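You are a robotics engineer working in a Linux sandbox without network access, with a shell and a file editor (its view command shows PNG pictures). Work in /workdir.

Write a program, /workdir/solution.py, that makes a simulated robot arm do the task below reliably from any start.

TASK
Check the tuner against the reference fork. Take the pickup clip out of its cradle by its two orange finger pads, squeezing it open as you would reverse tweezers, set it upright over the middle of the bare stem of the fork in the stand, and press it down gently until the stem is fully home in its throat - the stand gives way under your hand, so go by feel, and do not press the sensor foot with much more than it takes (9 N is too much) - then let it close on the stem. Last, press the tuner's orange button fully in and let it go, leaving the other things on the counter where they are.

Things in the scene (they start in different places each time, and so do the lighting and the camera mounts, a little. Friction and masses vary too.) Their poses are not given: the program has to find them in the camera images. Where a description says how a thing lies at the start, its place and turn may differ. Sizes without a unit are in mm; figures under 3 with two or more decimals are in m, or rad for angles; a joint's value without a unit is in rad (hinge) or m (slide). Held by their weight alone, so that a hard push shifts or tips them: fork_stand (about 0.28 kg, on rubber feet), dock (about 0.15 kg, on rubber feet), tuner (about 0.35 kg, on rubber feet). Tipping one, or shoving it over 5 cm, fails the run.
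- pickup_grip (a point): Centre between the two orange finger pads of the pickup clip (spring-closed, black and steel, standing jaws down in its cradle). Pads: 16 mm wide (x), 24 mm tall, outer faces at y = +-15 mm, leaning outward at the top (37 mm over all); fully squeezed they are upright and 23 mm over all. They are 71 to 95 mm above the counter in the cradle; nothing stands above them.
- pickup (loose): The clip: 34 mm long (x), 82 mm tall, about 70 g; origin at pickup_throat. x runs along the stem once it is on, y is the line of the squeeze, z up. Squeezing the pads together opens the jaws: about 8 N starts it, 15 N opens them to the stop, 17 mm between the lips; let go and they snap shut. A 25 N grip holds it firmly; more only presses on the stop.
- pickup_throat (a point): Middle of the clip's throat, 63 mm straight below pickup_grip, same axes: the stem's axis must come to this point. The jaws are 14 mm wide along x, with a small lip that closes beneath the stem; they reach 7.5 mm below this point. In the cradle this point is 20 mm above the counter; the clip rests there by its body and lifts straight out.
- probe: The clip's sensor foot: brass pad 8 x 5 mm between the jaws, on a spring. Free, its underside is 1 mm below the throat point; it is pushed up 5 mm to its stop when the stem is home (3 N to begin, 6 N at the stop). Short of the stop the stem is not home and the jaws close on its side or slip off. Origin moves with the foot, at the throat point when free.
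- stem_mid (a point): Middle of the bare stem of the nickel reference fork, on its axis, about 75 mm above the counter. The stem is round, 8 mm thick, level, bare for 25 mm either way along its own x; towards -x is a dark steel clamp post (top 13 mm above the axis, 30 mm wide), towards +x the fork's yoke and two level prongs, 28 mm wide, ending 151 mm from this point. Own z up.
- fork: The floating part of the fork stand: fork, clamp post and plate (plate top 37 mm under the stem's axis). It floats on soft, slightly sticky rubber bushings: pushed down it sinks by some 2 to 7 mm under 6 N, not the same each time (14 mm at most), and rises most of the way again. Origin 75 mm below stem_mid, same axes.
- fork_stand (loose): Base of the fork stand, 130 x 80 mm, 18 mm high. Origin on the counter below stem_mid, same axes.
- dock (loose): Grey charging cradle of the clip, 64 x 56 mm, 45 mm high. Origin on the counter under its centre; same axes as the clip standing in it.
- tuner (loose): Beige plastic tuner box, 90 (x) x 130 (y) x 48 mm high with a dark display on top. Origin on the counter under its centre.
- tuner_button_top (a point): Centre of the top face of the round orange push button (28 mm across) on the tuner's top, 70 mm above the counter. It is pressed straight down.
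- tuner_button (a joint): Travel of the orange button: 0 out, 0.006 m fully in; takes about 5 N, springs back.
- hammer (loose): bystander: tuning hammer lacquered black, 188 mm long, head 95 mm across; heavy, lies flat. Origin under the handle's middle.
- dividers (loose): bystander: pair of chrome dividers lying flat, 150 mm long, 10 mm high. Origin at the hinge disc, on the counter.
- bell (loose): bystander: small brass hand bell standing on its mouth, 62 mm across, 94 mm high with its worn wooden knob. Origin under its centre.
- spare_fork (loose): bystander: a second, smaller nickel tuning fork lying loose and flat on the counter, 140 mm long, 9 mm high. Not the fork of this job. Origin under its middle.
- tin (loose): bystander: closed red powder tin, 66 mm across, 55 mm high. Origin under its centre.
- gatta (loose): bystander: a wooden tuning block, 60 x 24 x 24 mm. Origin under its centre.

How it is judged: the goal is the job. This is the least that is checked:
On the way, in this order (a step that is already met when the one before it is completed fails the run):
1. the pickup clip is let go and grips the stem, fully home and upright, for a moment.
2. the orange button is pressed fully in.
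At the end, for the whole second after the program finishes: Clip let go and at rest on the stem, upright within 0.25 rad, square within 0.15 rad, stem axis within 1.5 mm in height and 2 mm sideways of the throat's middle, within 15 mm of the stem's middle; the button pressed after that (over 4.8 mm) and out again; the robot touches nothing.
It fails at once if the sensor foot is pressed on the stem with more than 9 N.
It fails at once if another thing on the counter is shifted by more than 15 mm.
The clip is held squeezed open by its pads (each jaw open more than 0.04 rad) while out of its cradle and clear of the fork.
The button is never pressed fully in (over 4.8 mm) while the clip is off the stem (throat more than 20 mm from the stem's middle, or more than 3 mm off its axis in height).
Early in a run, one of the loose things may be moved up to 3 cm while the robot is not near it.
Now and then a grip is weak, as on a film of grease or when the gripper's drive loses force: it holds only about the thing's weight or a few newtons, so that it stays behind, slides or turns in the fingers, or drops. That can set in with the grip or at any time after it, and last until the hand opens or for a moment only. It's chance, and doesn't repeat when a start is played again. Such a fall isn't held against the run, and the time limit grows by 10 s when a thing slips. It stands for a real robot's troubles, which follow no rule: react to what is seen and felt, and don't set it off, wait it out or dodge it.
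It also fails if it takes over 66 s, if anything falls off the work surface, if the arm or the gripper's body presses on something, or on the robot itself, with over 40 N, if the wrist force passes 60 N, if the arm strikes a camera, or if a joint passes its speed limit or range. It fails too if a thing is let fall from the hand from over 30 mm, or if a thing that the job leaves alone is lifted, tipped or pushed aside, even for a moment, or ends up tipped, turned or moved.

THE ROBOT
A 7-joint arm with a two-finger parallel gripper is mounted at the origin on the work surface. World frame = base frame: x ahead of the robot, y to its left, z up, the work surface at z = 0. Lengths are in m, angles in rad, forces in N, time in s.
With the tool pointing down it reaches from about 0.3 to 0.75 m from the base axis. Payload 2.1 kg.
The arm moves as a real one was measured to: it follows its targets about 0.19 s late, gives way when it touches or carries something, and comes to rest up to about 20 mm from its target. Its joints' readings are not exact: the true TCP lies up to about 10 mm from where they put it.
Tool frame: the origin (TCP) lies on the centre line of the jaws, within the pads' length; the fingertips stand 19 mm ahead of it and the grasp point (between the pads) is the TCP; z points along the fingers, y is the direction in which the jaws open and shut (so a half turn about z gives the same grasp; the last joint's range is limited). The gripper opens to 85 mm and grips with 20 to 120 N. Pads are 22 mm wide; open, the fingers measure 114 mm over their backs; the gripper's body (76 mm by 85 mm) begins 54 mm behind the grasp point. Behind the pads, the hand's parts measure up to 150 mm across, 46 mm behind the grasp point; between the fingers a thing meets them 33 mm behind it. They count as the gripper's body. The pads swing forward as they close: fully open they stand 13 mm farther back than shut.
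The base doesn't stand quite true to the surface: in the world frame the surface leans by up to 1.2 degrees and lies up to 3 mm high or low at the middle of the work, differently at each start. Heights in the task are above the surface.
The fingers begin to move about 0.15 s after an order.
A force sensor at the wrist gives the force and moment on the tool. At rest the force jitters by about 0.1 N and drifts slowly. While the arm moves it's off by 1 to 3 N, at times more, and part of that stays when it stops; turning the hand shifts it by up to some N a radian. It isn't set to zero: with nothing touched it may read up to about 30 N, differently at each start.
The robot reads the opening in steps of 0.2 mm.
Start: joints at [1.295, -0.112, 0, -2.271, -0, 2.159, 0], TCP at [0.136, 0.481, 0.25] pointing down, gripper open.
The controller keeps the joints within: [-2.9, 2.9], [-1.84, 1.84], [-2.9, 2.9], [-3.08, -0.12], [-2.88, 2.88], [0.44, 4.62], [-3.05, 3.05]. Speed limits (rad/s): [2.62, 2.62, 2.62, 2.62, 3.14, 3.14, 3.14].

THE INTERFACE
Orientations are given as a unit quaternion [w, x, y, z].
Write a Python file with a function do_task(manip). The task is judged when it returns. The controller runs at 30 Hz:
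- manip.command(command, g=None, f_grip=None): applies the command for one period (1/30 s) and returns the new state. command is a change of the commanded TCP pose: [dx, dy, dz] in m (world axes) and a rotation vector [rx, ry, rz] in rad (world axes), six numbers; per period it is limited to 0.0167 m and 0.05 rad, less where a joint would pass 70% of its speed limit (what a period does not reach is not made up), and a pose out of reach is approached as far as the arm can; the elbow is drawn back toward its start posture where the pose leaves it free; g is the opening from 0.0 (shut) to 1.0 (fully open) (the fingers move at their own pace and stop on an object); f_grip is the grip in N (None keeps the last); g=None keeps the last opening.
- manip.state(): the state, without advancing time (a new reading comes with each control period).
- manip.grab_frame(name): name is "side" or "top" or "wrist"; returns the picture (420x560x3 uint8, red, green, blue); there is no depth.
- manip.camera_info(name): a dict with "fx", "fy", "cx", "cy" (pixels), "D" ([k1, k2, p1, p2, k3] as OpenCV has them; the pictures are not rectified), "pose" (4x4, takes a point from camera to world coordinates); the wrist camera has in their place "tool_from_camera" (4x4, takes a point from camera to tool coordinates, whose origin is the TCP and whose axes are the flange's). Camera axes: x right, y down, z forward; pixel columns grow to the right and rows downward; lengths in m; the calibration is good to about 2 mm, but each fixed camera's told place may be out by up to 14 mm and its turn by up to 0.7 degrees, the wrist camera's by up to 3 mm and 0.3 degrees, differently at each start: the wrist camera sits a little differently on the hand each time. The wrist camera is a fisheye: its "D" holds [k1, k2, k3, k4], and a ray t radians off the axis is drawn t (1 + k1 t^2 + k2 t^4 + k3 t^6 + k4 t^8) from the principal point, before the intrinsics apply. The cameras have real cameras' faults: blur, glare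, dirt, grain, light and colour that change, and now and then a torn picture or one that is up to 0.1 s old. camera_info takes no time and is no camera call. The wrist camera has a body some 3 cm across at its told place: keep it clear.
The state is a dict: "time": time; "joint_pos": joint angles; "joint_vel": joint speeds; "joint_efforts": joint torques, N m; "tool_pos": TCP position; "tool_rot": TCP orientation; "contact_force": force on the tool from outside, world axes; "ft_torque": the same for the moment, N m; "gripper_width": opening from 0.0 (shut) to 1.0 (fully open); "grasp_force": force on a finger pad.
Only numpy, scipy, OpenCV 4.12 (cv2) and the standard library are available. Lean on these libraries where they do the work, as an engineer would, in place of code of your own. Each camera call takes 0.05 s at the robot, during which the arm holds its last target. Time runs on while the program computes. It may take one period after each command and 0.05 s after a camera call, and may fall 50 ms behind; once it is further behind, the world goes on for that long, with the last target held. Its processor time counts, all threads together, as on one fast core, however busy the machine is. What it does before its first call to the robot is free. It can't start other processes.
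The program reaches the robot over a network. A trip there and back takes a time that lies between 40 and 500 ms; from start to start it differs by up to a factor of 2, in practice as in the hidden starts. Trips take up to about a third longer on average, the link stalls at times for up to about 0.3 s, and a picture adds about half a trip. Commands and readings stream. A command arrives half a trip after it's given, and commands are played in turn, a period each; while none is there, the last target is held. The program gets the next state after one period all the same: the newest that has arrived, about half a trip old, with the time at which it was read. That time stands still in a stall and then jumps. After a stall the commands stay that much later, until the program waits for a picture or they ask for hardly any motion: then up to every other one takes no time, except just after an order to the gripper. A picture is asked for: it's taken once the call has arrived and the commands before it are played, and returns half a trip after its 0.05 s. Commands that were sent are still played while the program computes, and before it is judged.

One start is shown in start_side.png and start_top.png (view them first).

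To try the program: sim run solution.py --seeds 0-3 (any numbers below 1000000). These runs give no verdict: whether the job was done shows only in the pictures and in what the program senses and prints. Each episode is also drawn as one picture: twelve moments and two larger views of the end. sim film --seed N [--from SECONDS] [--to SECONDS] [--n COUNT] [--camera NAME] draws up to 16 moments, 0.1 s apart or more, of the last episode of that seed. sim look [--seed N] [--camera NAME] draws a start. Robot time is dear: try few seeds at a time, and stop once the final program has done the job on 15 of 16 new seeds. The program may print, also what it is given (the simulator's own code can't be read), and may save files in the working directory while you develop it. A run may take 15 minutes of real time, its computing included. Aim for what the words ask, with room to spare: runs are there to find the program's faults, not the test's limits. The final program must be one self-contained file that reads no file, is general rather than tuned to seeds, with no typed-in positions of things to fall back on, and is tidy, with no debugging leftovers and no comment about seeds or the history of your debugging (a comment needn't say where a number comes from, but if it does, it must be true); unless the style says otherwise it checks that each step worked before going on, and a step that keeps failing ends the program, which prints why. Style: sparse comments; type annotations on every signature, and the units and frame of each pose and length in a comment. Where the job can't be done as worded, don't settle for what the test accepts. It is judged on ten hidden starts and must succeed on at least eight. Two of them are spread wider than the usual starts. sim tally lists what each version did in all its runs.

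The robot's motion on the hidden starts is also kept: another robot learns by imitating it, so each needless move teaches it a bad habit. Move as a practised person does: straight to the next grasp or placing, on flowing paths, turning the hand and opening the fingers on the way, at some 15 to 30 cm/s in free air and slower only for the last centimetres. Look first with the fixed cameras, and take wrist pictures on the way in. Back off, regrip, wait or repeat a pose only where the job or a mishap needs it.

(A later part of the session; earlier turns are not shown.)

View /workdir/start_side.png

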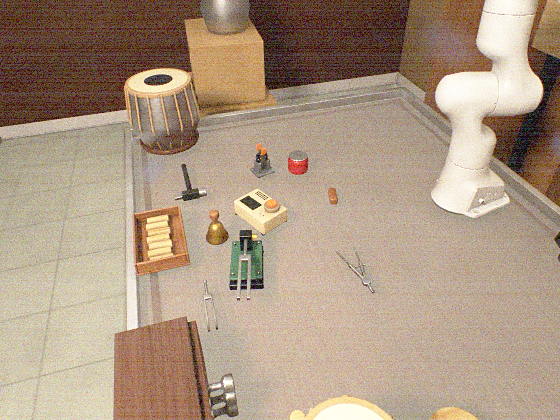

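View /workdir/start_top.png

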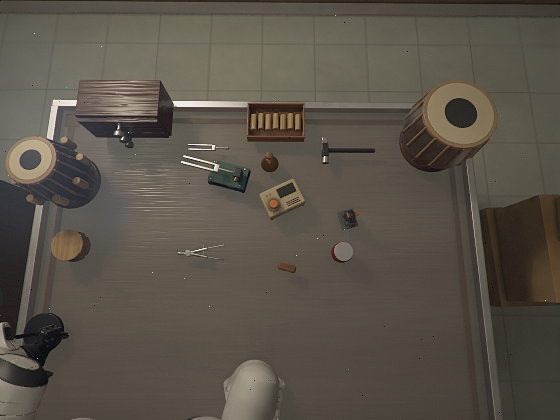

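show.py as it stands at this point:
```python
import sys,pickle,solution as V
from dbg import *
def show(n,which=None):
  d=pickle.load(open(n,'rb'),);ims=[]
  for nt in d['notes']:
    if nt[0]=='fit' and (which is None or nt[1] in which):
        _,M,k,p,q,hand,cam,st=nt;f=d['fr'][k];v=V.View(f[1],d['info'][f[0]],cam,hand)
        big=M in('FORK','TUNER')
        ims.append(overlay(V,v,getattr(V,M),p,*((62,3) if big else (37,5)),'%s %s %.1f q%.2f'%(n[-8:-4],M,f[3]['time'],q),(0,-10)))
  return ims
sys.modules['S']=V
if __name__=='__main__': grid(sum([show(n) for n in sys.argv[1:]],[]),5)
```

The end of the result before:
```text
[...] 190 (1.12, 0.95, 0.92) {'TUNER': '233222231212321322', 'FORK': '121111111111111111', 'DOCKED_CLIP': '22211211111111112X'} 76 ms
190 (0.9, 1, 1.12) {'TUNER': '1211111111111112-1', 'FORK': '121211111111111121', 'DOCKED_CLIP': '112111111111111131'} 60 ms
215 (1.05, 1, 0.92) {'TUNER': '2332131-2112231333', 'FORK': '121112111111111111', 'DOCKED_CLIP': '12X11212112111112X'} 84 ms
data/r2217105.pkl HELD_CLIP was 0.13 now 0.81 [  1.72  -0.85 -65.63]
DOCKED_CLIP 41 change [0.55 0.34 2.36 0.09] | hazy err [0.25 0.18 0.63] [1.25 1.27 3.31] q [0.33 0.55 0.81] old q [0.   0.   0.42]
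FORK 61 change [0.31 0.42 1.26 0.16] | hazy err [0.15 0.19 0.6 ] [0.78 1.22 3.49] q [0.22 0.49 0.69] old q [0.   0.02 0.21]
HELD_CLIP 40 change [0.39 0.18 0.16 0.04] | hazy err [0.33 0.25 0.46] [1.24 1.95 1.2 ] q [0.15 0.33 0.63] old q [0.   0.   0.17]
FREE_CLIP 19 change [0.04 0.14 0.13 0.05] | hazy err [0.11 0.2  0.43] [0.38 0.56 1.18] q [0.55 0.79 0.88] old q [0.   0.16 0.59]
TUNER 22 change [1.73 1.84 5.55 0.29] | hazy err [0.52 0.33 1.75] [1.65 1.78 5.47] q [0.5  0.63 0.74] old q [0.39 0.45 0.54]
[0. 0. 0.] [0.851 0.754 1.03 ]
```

```bash
cd /workdir && sim run solution.py --seeds 400-407 | tee out_400.txt | sed 's/(forces smoothed.*limit)//'
```

```text
seed 400: ran (26.04 s, 0.51 s of it while the program computed)
  peaks : {'wrist_N': 13.37, 'joint_speed': 0.28}
seed 401: ran (24.21 s, 0.47 s of it while the program computed)
  peaks : {'wrist_N': 13.93, 'joint_speed': 0.23}
seed 402: ran (25.15 s, 0.47 s of it while the program computed)
  peaks : {'wrist_N': 11.66, 'joint_speed': 0.28}
seed 403: ran (25.87 s, 0.38 s of it while the program computed)
  peaks : {'wrist_N': 12.83, 'joint_speed': 0.28}
seed 404: ran (25.97 s, 0.42 s of it while the program computed)
  peaks : {'wrist_N': 13.01, 'joint_speed': 0.32}
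seed 405: ran (26.58 s, 0.38 s of it while the program computed)
  peaks : {'wrist_N': 12.76, 'joint_speed': 0.33}
seed 406: ran (25.02 s, 0.26 s of it while the program computed)
  peaks : {'wrist_N': 13.34, 'joint_speed': 0.31}
seed 407: ran (24.35 s, 0.43 s of it while the program computed)
  peaks : {'wrist_N': 14.59, 'joint_speed': 0.22}
seed 400 drawn, picture: /workdir/pics/film_129_400.png
seed 401 drawn, picture: /workdir/pics/film_129_401.png
seed 402 drawn, picture: /workdir/pics/film_129_402.png
seed 403 drawn, picture: /workdir/pics/film_129_403.png
seed 404 drawn, picture: /workdir/pics/film_129_404.png
seed 405 drawn, picture: /workdir/pics/film_129_405.png
seed 406 drawn, picture: /workdir/pics/film_129_406.png
seed 407 drawn, picture: /workdir/pics/film_129_407.png
8 run
```

```bash
cd /workdir && sim run solution.py --seeds 408-415 | tee out_408.txt | sed 's/(forces smoothed.*limit)//'; sim tally | tail -5
```

```text
seed 408: ran (24.92 s, 0.4 s of it while the program computed)
  peaks : {'wrist_N': 10.85, 'joint_speed': 0.33}
seed 409: ran (11.67 s, 0.31 s of it while the program computed)
  peaks : {'wrist_N': 10.43, 'joint_speed': 0.25}
  printed:
    Stopped: the wrist camera does not show the fork where it should be.
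seed 410: ran (26.62 s, 0.44 s of it while the program computed)
  peaks : {'wrist_N': 13.2, 'joint_speed': 0.25}
seed 411: ran (27.04 s, 0.61 s of it while the program computed)
  peaks : {'wrist_N': 12.01, 'joint_speed': 0.28}
seed 412: ran (26.72 s, 0.48 s of it while the program computed)
  peaks : {'wrist_N': 12.96, 'joint_speed': 0.28}
seed 413: ran (25.25 s, 0.47 s of it while the program computed)
  peaks : {'wrist_N': 11.09, 'joint_speed': 0.3}
seed 414: ran (25.82 s, 0.44 s of it while the program computed)
  peaks : {'wrist_N': 13.07, 'joint_speed': 0.24}
seed 415: ran (23.68 s, 0.38 s of it while the program computed)
  peaks : {'wrist_N': 7.85, 'joint_speed': 0.27}
  printed:
    Stopped: the clip has toppled off the stem.
seed 408 drawn, picture: /workdir/pics/film_137_408.png
seed 409 drawn, picture: /workdir/pics/film_137_409.png
seed 410 drawn, picture: /workdir/pics/film_137_410.png
seed 411 drawn, picture: /workdir/pics/film_137_411.png
seed 412 drawn, picture: /workdir/pics/film_137_412.png
seed 413 drawn, picture: /workdir/pics/film_137_413.png
seed 414 drawn, picture: /workdir/pics/film_137_414.png
seed 415 drawn, picture: /workdir/pics/film_137_415.png
8 run
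version 17, f_left.py: 1 runs, on seeds 17; peak wrist force 11 N, highest fall 0 mm, largest shift of a thing to be left alone 4 mm
version 18, dev.py: 11 runs, on seeds 200-207,210,214,306; peak wrist force 14 N, highest fall 0 mm, largest shift of a thing to be left alone 2 mm
version 19, solution.py: 8 runs, on seeds 208-215; peak wrist force 14 N, highest fall 0 mm, largest shift of a thing to be left alone 2 mm
version 20, solution.py: 9 runs, on seeds 214,300-307; peak wrist force 14 N, highest fall 0 mm, largest shift of a thing to be left alone 3 mm
version 21, solution.py as it stands: 16 runs, on seeds 400-415; peak wrist force 15 N, highest fall 0 mm, largest shift of a thing to be left alone 3 mm
```

View /workdir/pics/film_137_409.png

View /workdir/pics/film_137_415.png

```bash
cd /workdir && sim film --seed 415 --from 14 --to 23.5 --n 16 --camera wrist; cp pics/part_0_415.png pics/w415.png 2>/dev/null; ls -t pics | head -3
```

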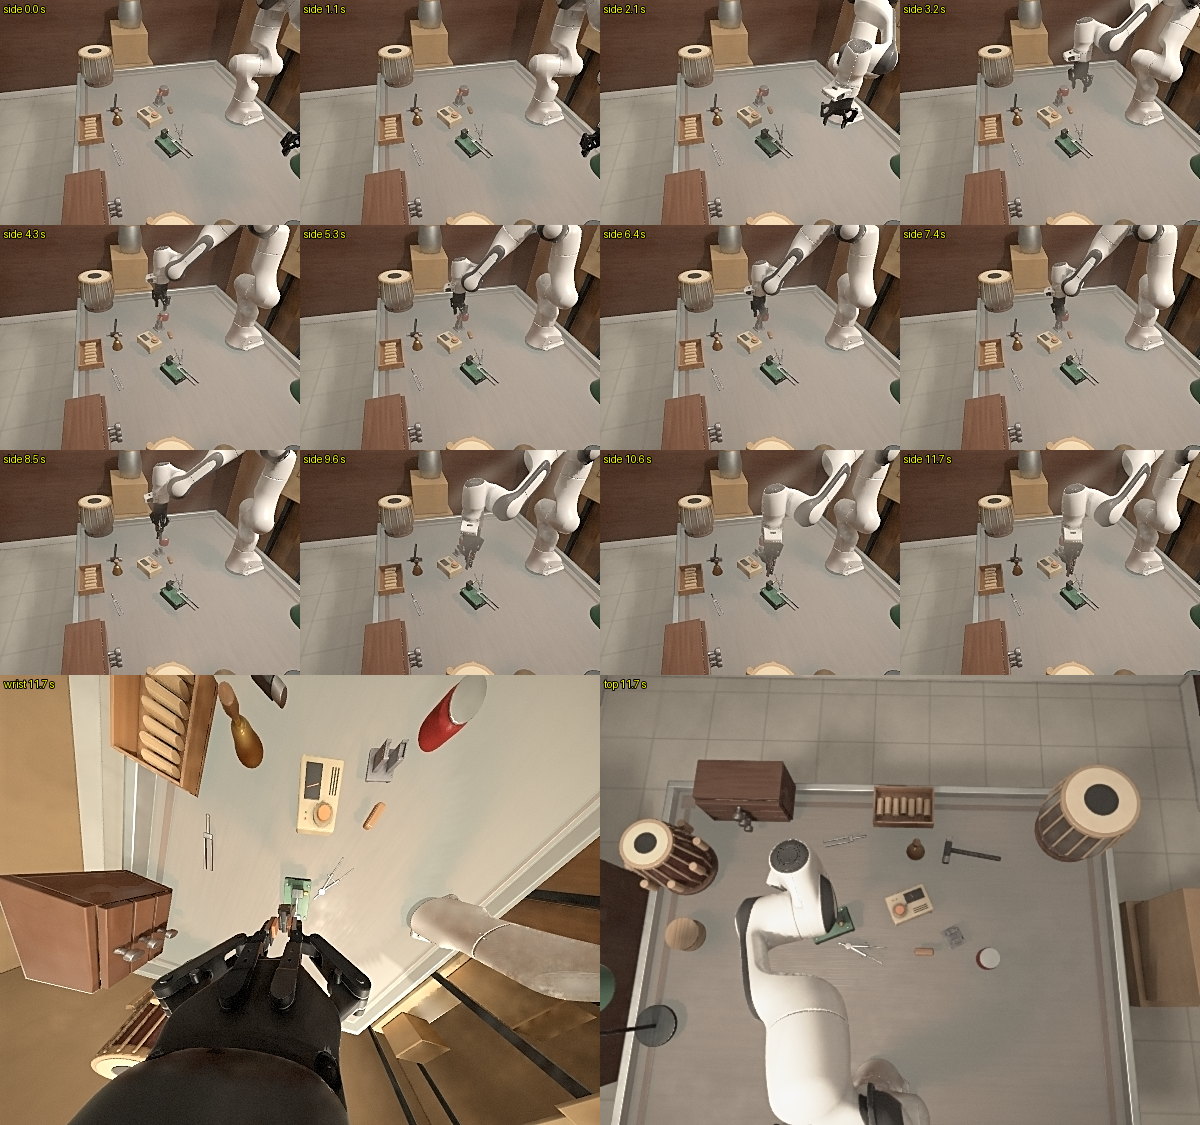

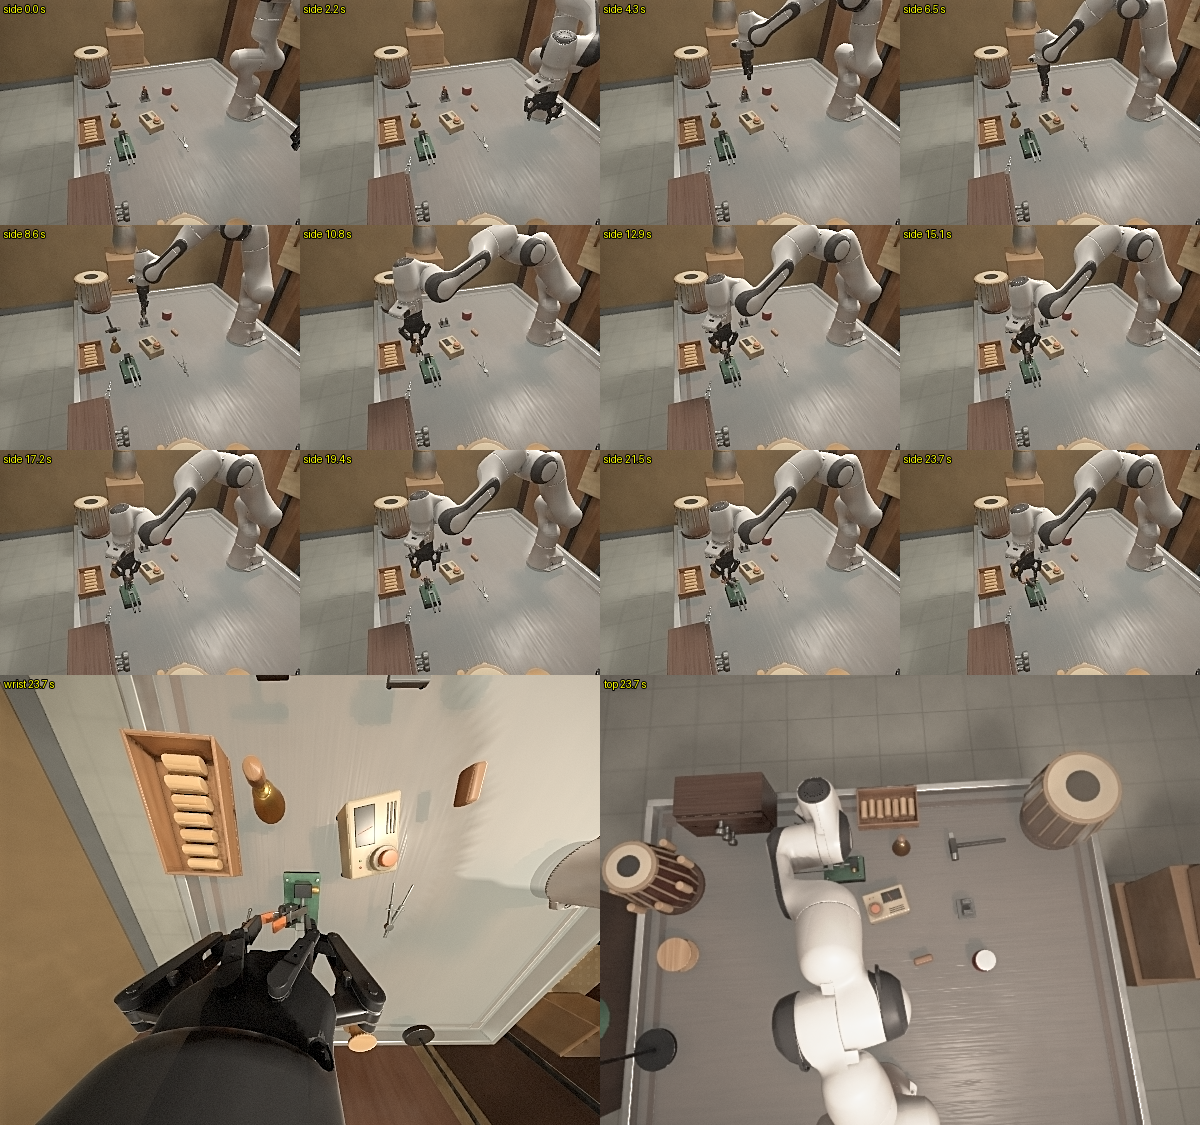

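```text
picture: /workdir/pics/part_1_415.png
part_1_415.png
film_137_415.png
film_137_414.png
```

View /workdir/pics/part_1_415.png

```bash
cd /workdir && sim run dev.py --seeds 409,415 > out_r3.txt; cat out_r3.txt >> all.txt; cut -c1-150 out_r3.txt; python3 show.py $(grep -o '/workdir/data/r[0-9]*.pkl' out_r3.txt)
```

View /workdir/pics/m.png

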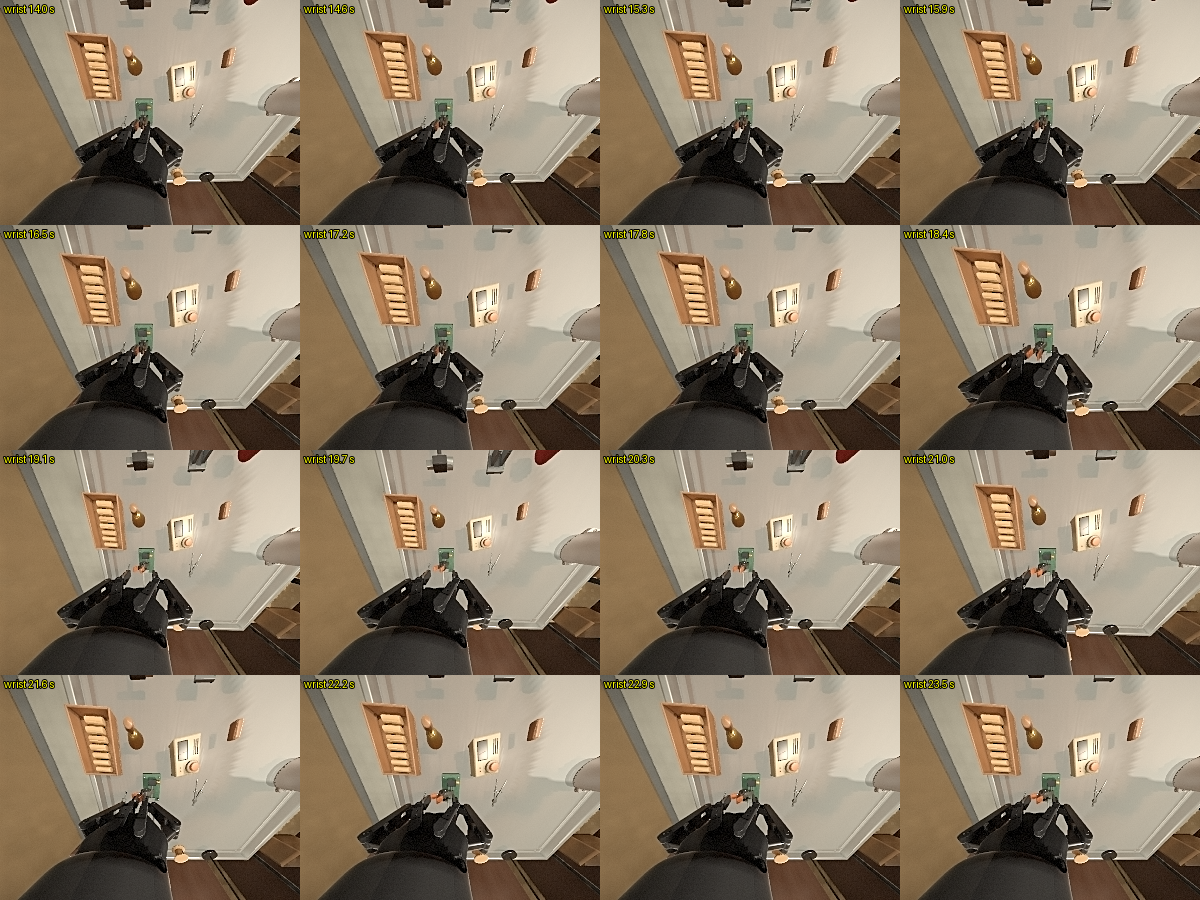

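```text
seed 409: ran (13.77 s, 0.35 s of it while the program computed)
  peaks (forces smoothed over 0.04 s; joint_speed as a share of its limit): {'wrist_N': 10.47, 'joint_speed': 0.25}
  printed:
      0.3 look_around done; err [-0.  0. -0.] w 85.1
      4.1   match DOCKED_CLIP [18.  0.  0.] 0.91
      4.1   fit DOCKED_CLIP [ 434.2 -229.2   82.5] 28.0 q0.89 tip in it [-9.5 -1.2 83.4]
      5.6   match DOCKED_CLIP [2. 2. 0.] 0.82
      5.6   fit DOCKED_CLIP [ 436.8 -227.2   80.8] 27.8 q0.69 tip in it [-2.3 -1.2 19.4]
      5.8   match DOCKED_CLIP [1. 1. 0.] 0.82
      5.8   fit DOCKED_CLIP [ 436.3 -227.4   82. ] 28.9 q0.66 tip in it [-1.8 -1.3 18. ]
      7.2 squeeze done; err [ 1.2 -0.   3.7] w 22.0
      7.2 take_clip done; err [ 1.2 -0.   3.7] w 22.0
      9.9   match FORK [  9. -18.   0.] 0.44
      9.9   fit FORK [485.5 113.2  78.4] 115.0 q0.24 tip in it [ 18.4 -13.4  83.3]
     10.1   match FORK [ 12. -21.   0.] 0.42
     10.1   fit FORK [484.4 113.2  80. ] 113.3 q0.25 tip in it [ 20.  -16.2  80. ]
     10.3   match FORK [ 21. -18.   0.] 0.47
     10.3   fit FORK [490.4 118.5  64.3] 172.0 q0.11 tip in it [  1.3 -19.4  96.2]
     10.3 carry_clip RAISED Mishap('the wrist camera does not show the fork where it should be')
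     10.3 put_clip_on_stem RAISED Mishap('the wrist camera does not show the fork where it should be')
    Stopped: the wrist camera does not show the fork where it should be.
    /workdir/data/r2222788.pkl
seed 415: ran (44.75 s, 0.61 s of it while the program computed)
  peaks (forces smoothed over 0.04 s; joint_speed as a share of its limit): {'wrist_N': 7.85, 'joint_speed': 0.27}
  printed:
      0.3 look_around done; err [-0.  0.  0.] w 85.1
      4.9   match DOCKED_CLIP [-4.  6.  0.] 0.89
      4.9   fit DOCKED_CLIP [ 504.6 -295.8   83.9] 3.7 q0.94 tip in it [ 13.4 -14.9  78.1]
      6.4   match DOCKED_CLIP [3. 0. 0.] 0.91
      6.4   fit DOCKED_CLIP [ 507.7 -296.1   83.5] 3.4 q0.88 tip in it [ 0.1  1.8 16.7]
      7.8 squeeze done; err [ 0.3 -0.6  3.7] w 21.9
      7.8 take_clip done; err [ 0.3 -0.6  3.7] w 21.9
     10.8   match FORK [-21.  -9.   0.] 0.74
     10.8   fit FORK [695.   81.3  79.2] 94.0 q0.83 tip in it [ 12.4 -41.8  80.1]
     10.8   held [1.6 1.9 2.4] pitch -0.6 throat [ 2.3  0.7 65.4] q0.75
     12.6   match FORK [-2.  2.  0.] 0.57
     12.6   fit FORK [692.7  83.4  81.2] 92.7 q0.91 tip in it [ -2.  -10.   12.7]
     12.6   held [1.8 2.  2.6] pitch -0.6 throat [ 2.4  1.4 65.6] q0.71
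     12.6 carry_clip done; err [0. 0. 0.] w 21.9
     17.9 press_home done; err [-2.1 -0.2 19.8] w 21.9
     19.3   fit FORK [692.8  83.1  78.5] 92.5 q0.66 tip in it [ -5.4  -3.4 111.3]
     19.3   match FREE_CLIP [ 2. -2.  0.] 0.66
     19.3   SEAT [  9.   -4.6 -26.1] q0.74
     19.5   fit FORK [692.7  82.8  79. ] 92.5 q0.67 tip in it [ -4.9  -3.1 110.8]
     19.5   match FREE_CLIP [ 2. -1.  0.] 0.65
     19.5   SEAT [  9.   -4.9 -26.7] q0.62
     19.7   fit FORK [692.9  83.   79.4] 92.5 q0.66 tip in it [ -5.3  -2.8 110.4]
     19.7   match FREE_CLIP [ 2. -2.  0.] 0.66
     19.7   SEAT [  8.3  -4.7 -25.9] q0.64
     21.6 squeeze done; err [-1.7 -0.8 -2.4] w 22.6
     21.6 let_go RAISED Setback('the clip was not home on the stem')
    Trying again: the clip was not home on the stem.
     22.6   match FORK [ 9. -3.  0.] 0.73
     22.6   fit FORK [700.1  81.2  85.1] 92.9 q0.92 tip in it [  0.6 -10.2  83.6]
     22.6   held [0.9 2.1 1.6] pitch -0.8 throat [ 1.8 -0.7 64.6] q0.91
     24.1   match FORK [-2.  0.  0.] 0.58
     24.1   fit FORK [698.4  82.4  82.5] 93.1 q0.92 tip in it [ 0.8 -7.5 17.9]
     24.1   held [0.9 2.1 1.6] pitch -0.8 throat [ 1.8 -0.7 64.6] q0.83
     24.1 carry_clip done; err [0. 0. 0.] w 22.4
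     29.4 press_home done; err [ 1.1  0.1 17.9] w 22.4
     30.8   fit FORK [703.9  82.7  79.7] 92.4 q0.67 tip in it [ -4.9  -3.1 108.4]
     30.8   match FREE_CLIP [ 0. -4.  0.] 0.68
     30.8   SEAT [  4.7  -2.2 -21.2] q0.70
     31.0   fit FORK [704.2  82.5  79.7] 92.5 q0.69 tip in it [ -4.3  -2.3 108.4]
     31.0   match FREE_CLIP [ 0. -3.  0.] 0.69
     31.0   SEAT [  5.2  -1.9 -21.9] q0.69
     31.2   fit FORK [704.2  82.4  80.2] 92.5 q0.68 tip in it [ -4.1  -2.2 107.9]
     31.2   match FREE_CLIP [ 0. -3.  0.] 0.68
     31.2   SEAT [  5.6  -2.  -23.5] q0.65
     33.0 squeeze done; err [-2.   1.4 -2.5] w 22.6
     33.0 let_go RAISED Setback('the clip was not home on the stem')
    Trying again: the clip was not home on the stem.
     34.1   match FORK [12. -3.  0.] 0.74
     34.1   fit FORK [710.   79.1  86.7] 92.0 q0.95 tip in it [ 2.4 -5.5 82.9]
     34.1   held [-0.6  2.2  1.2] pitch -0.7 throat [ 0.1 -0.9 64.2] q0.86
     35.6   match FORK [0. 0. 0.] 0.57
     35.6   fit FORK [709.8  80.9  81.9] 92.0 q0.94 tip in it [-0.  -6.9 19.4]
     35.6   held [-0.7  2.2  1.2] pitch -0.7 throat [ 0.2 -0.9 64.2] q0.76
     35.6 carry_clip done; err [0. 0. 0.] w 22.4
     40.9 press_home done; err [ 1.4  0.2 18.7] w 22.4
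     42.3   fit FORK [715.5  81.3  79.6] 91.8 q0.70 tip in it [ -3.4  -3.5 105.5]
     42.3   match FREE_CLIP [  9. -15.   0.] 0.34
     42.3   SEAT [-9.  -8.9 -7.9] q0.20
     42.5   fit FORK [715.4  81.2  80.3] 91.7 q0.74 tip in it [ -3.7  -2.8 105.2]
     42.5   match FREE_CLIP [ 10. -15.   0.] 0.37
     42.5   SEAT [-11.6  -7.8  -3.3] q0.26
     42.7   fit FORK [715.4  81.2  81.1] 91.7 q0.74 tip in it [ -3.5  -2.8 104.4]
     42.7   match FREE_CLIP [ 10. -15.   0.] 0.37
     42.7   SEAT [-12.1  -8.   -2.5] q0.29
     42.7 let_go RAISED Mishap('the clip has toppled off the stem')
     42.7 put_clip_on_stem RAISED Mishap('the clip has toppled off the stem')
    Stopped: the clip has toppled off the stem.
    /workdir/data/r2223483.pkl
seed 409 drawn, picture: /workdir/pics/film_139_409.png
seed 415 drawn, picture: /workdir/pics/film_139_415.png
2 run
```

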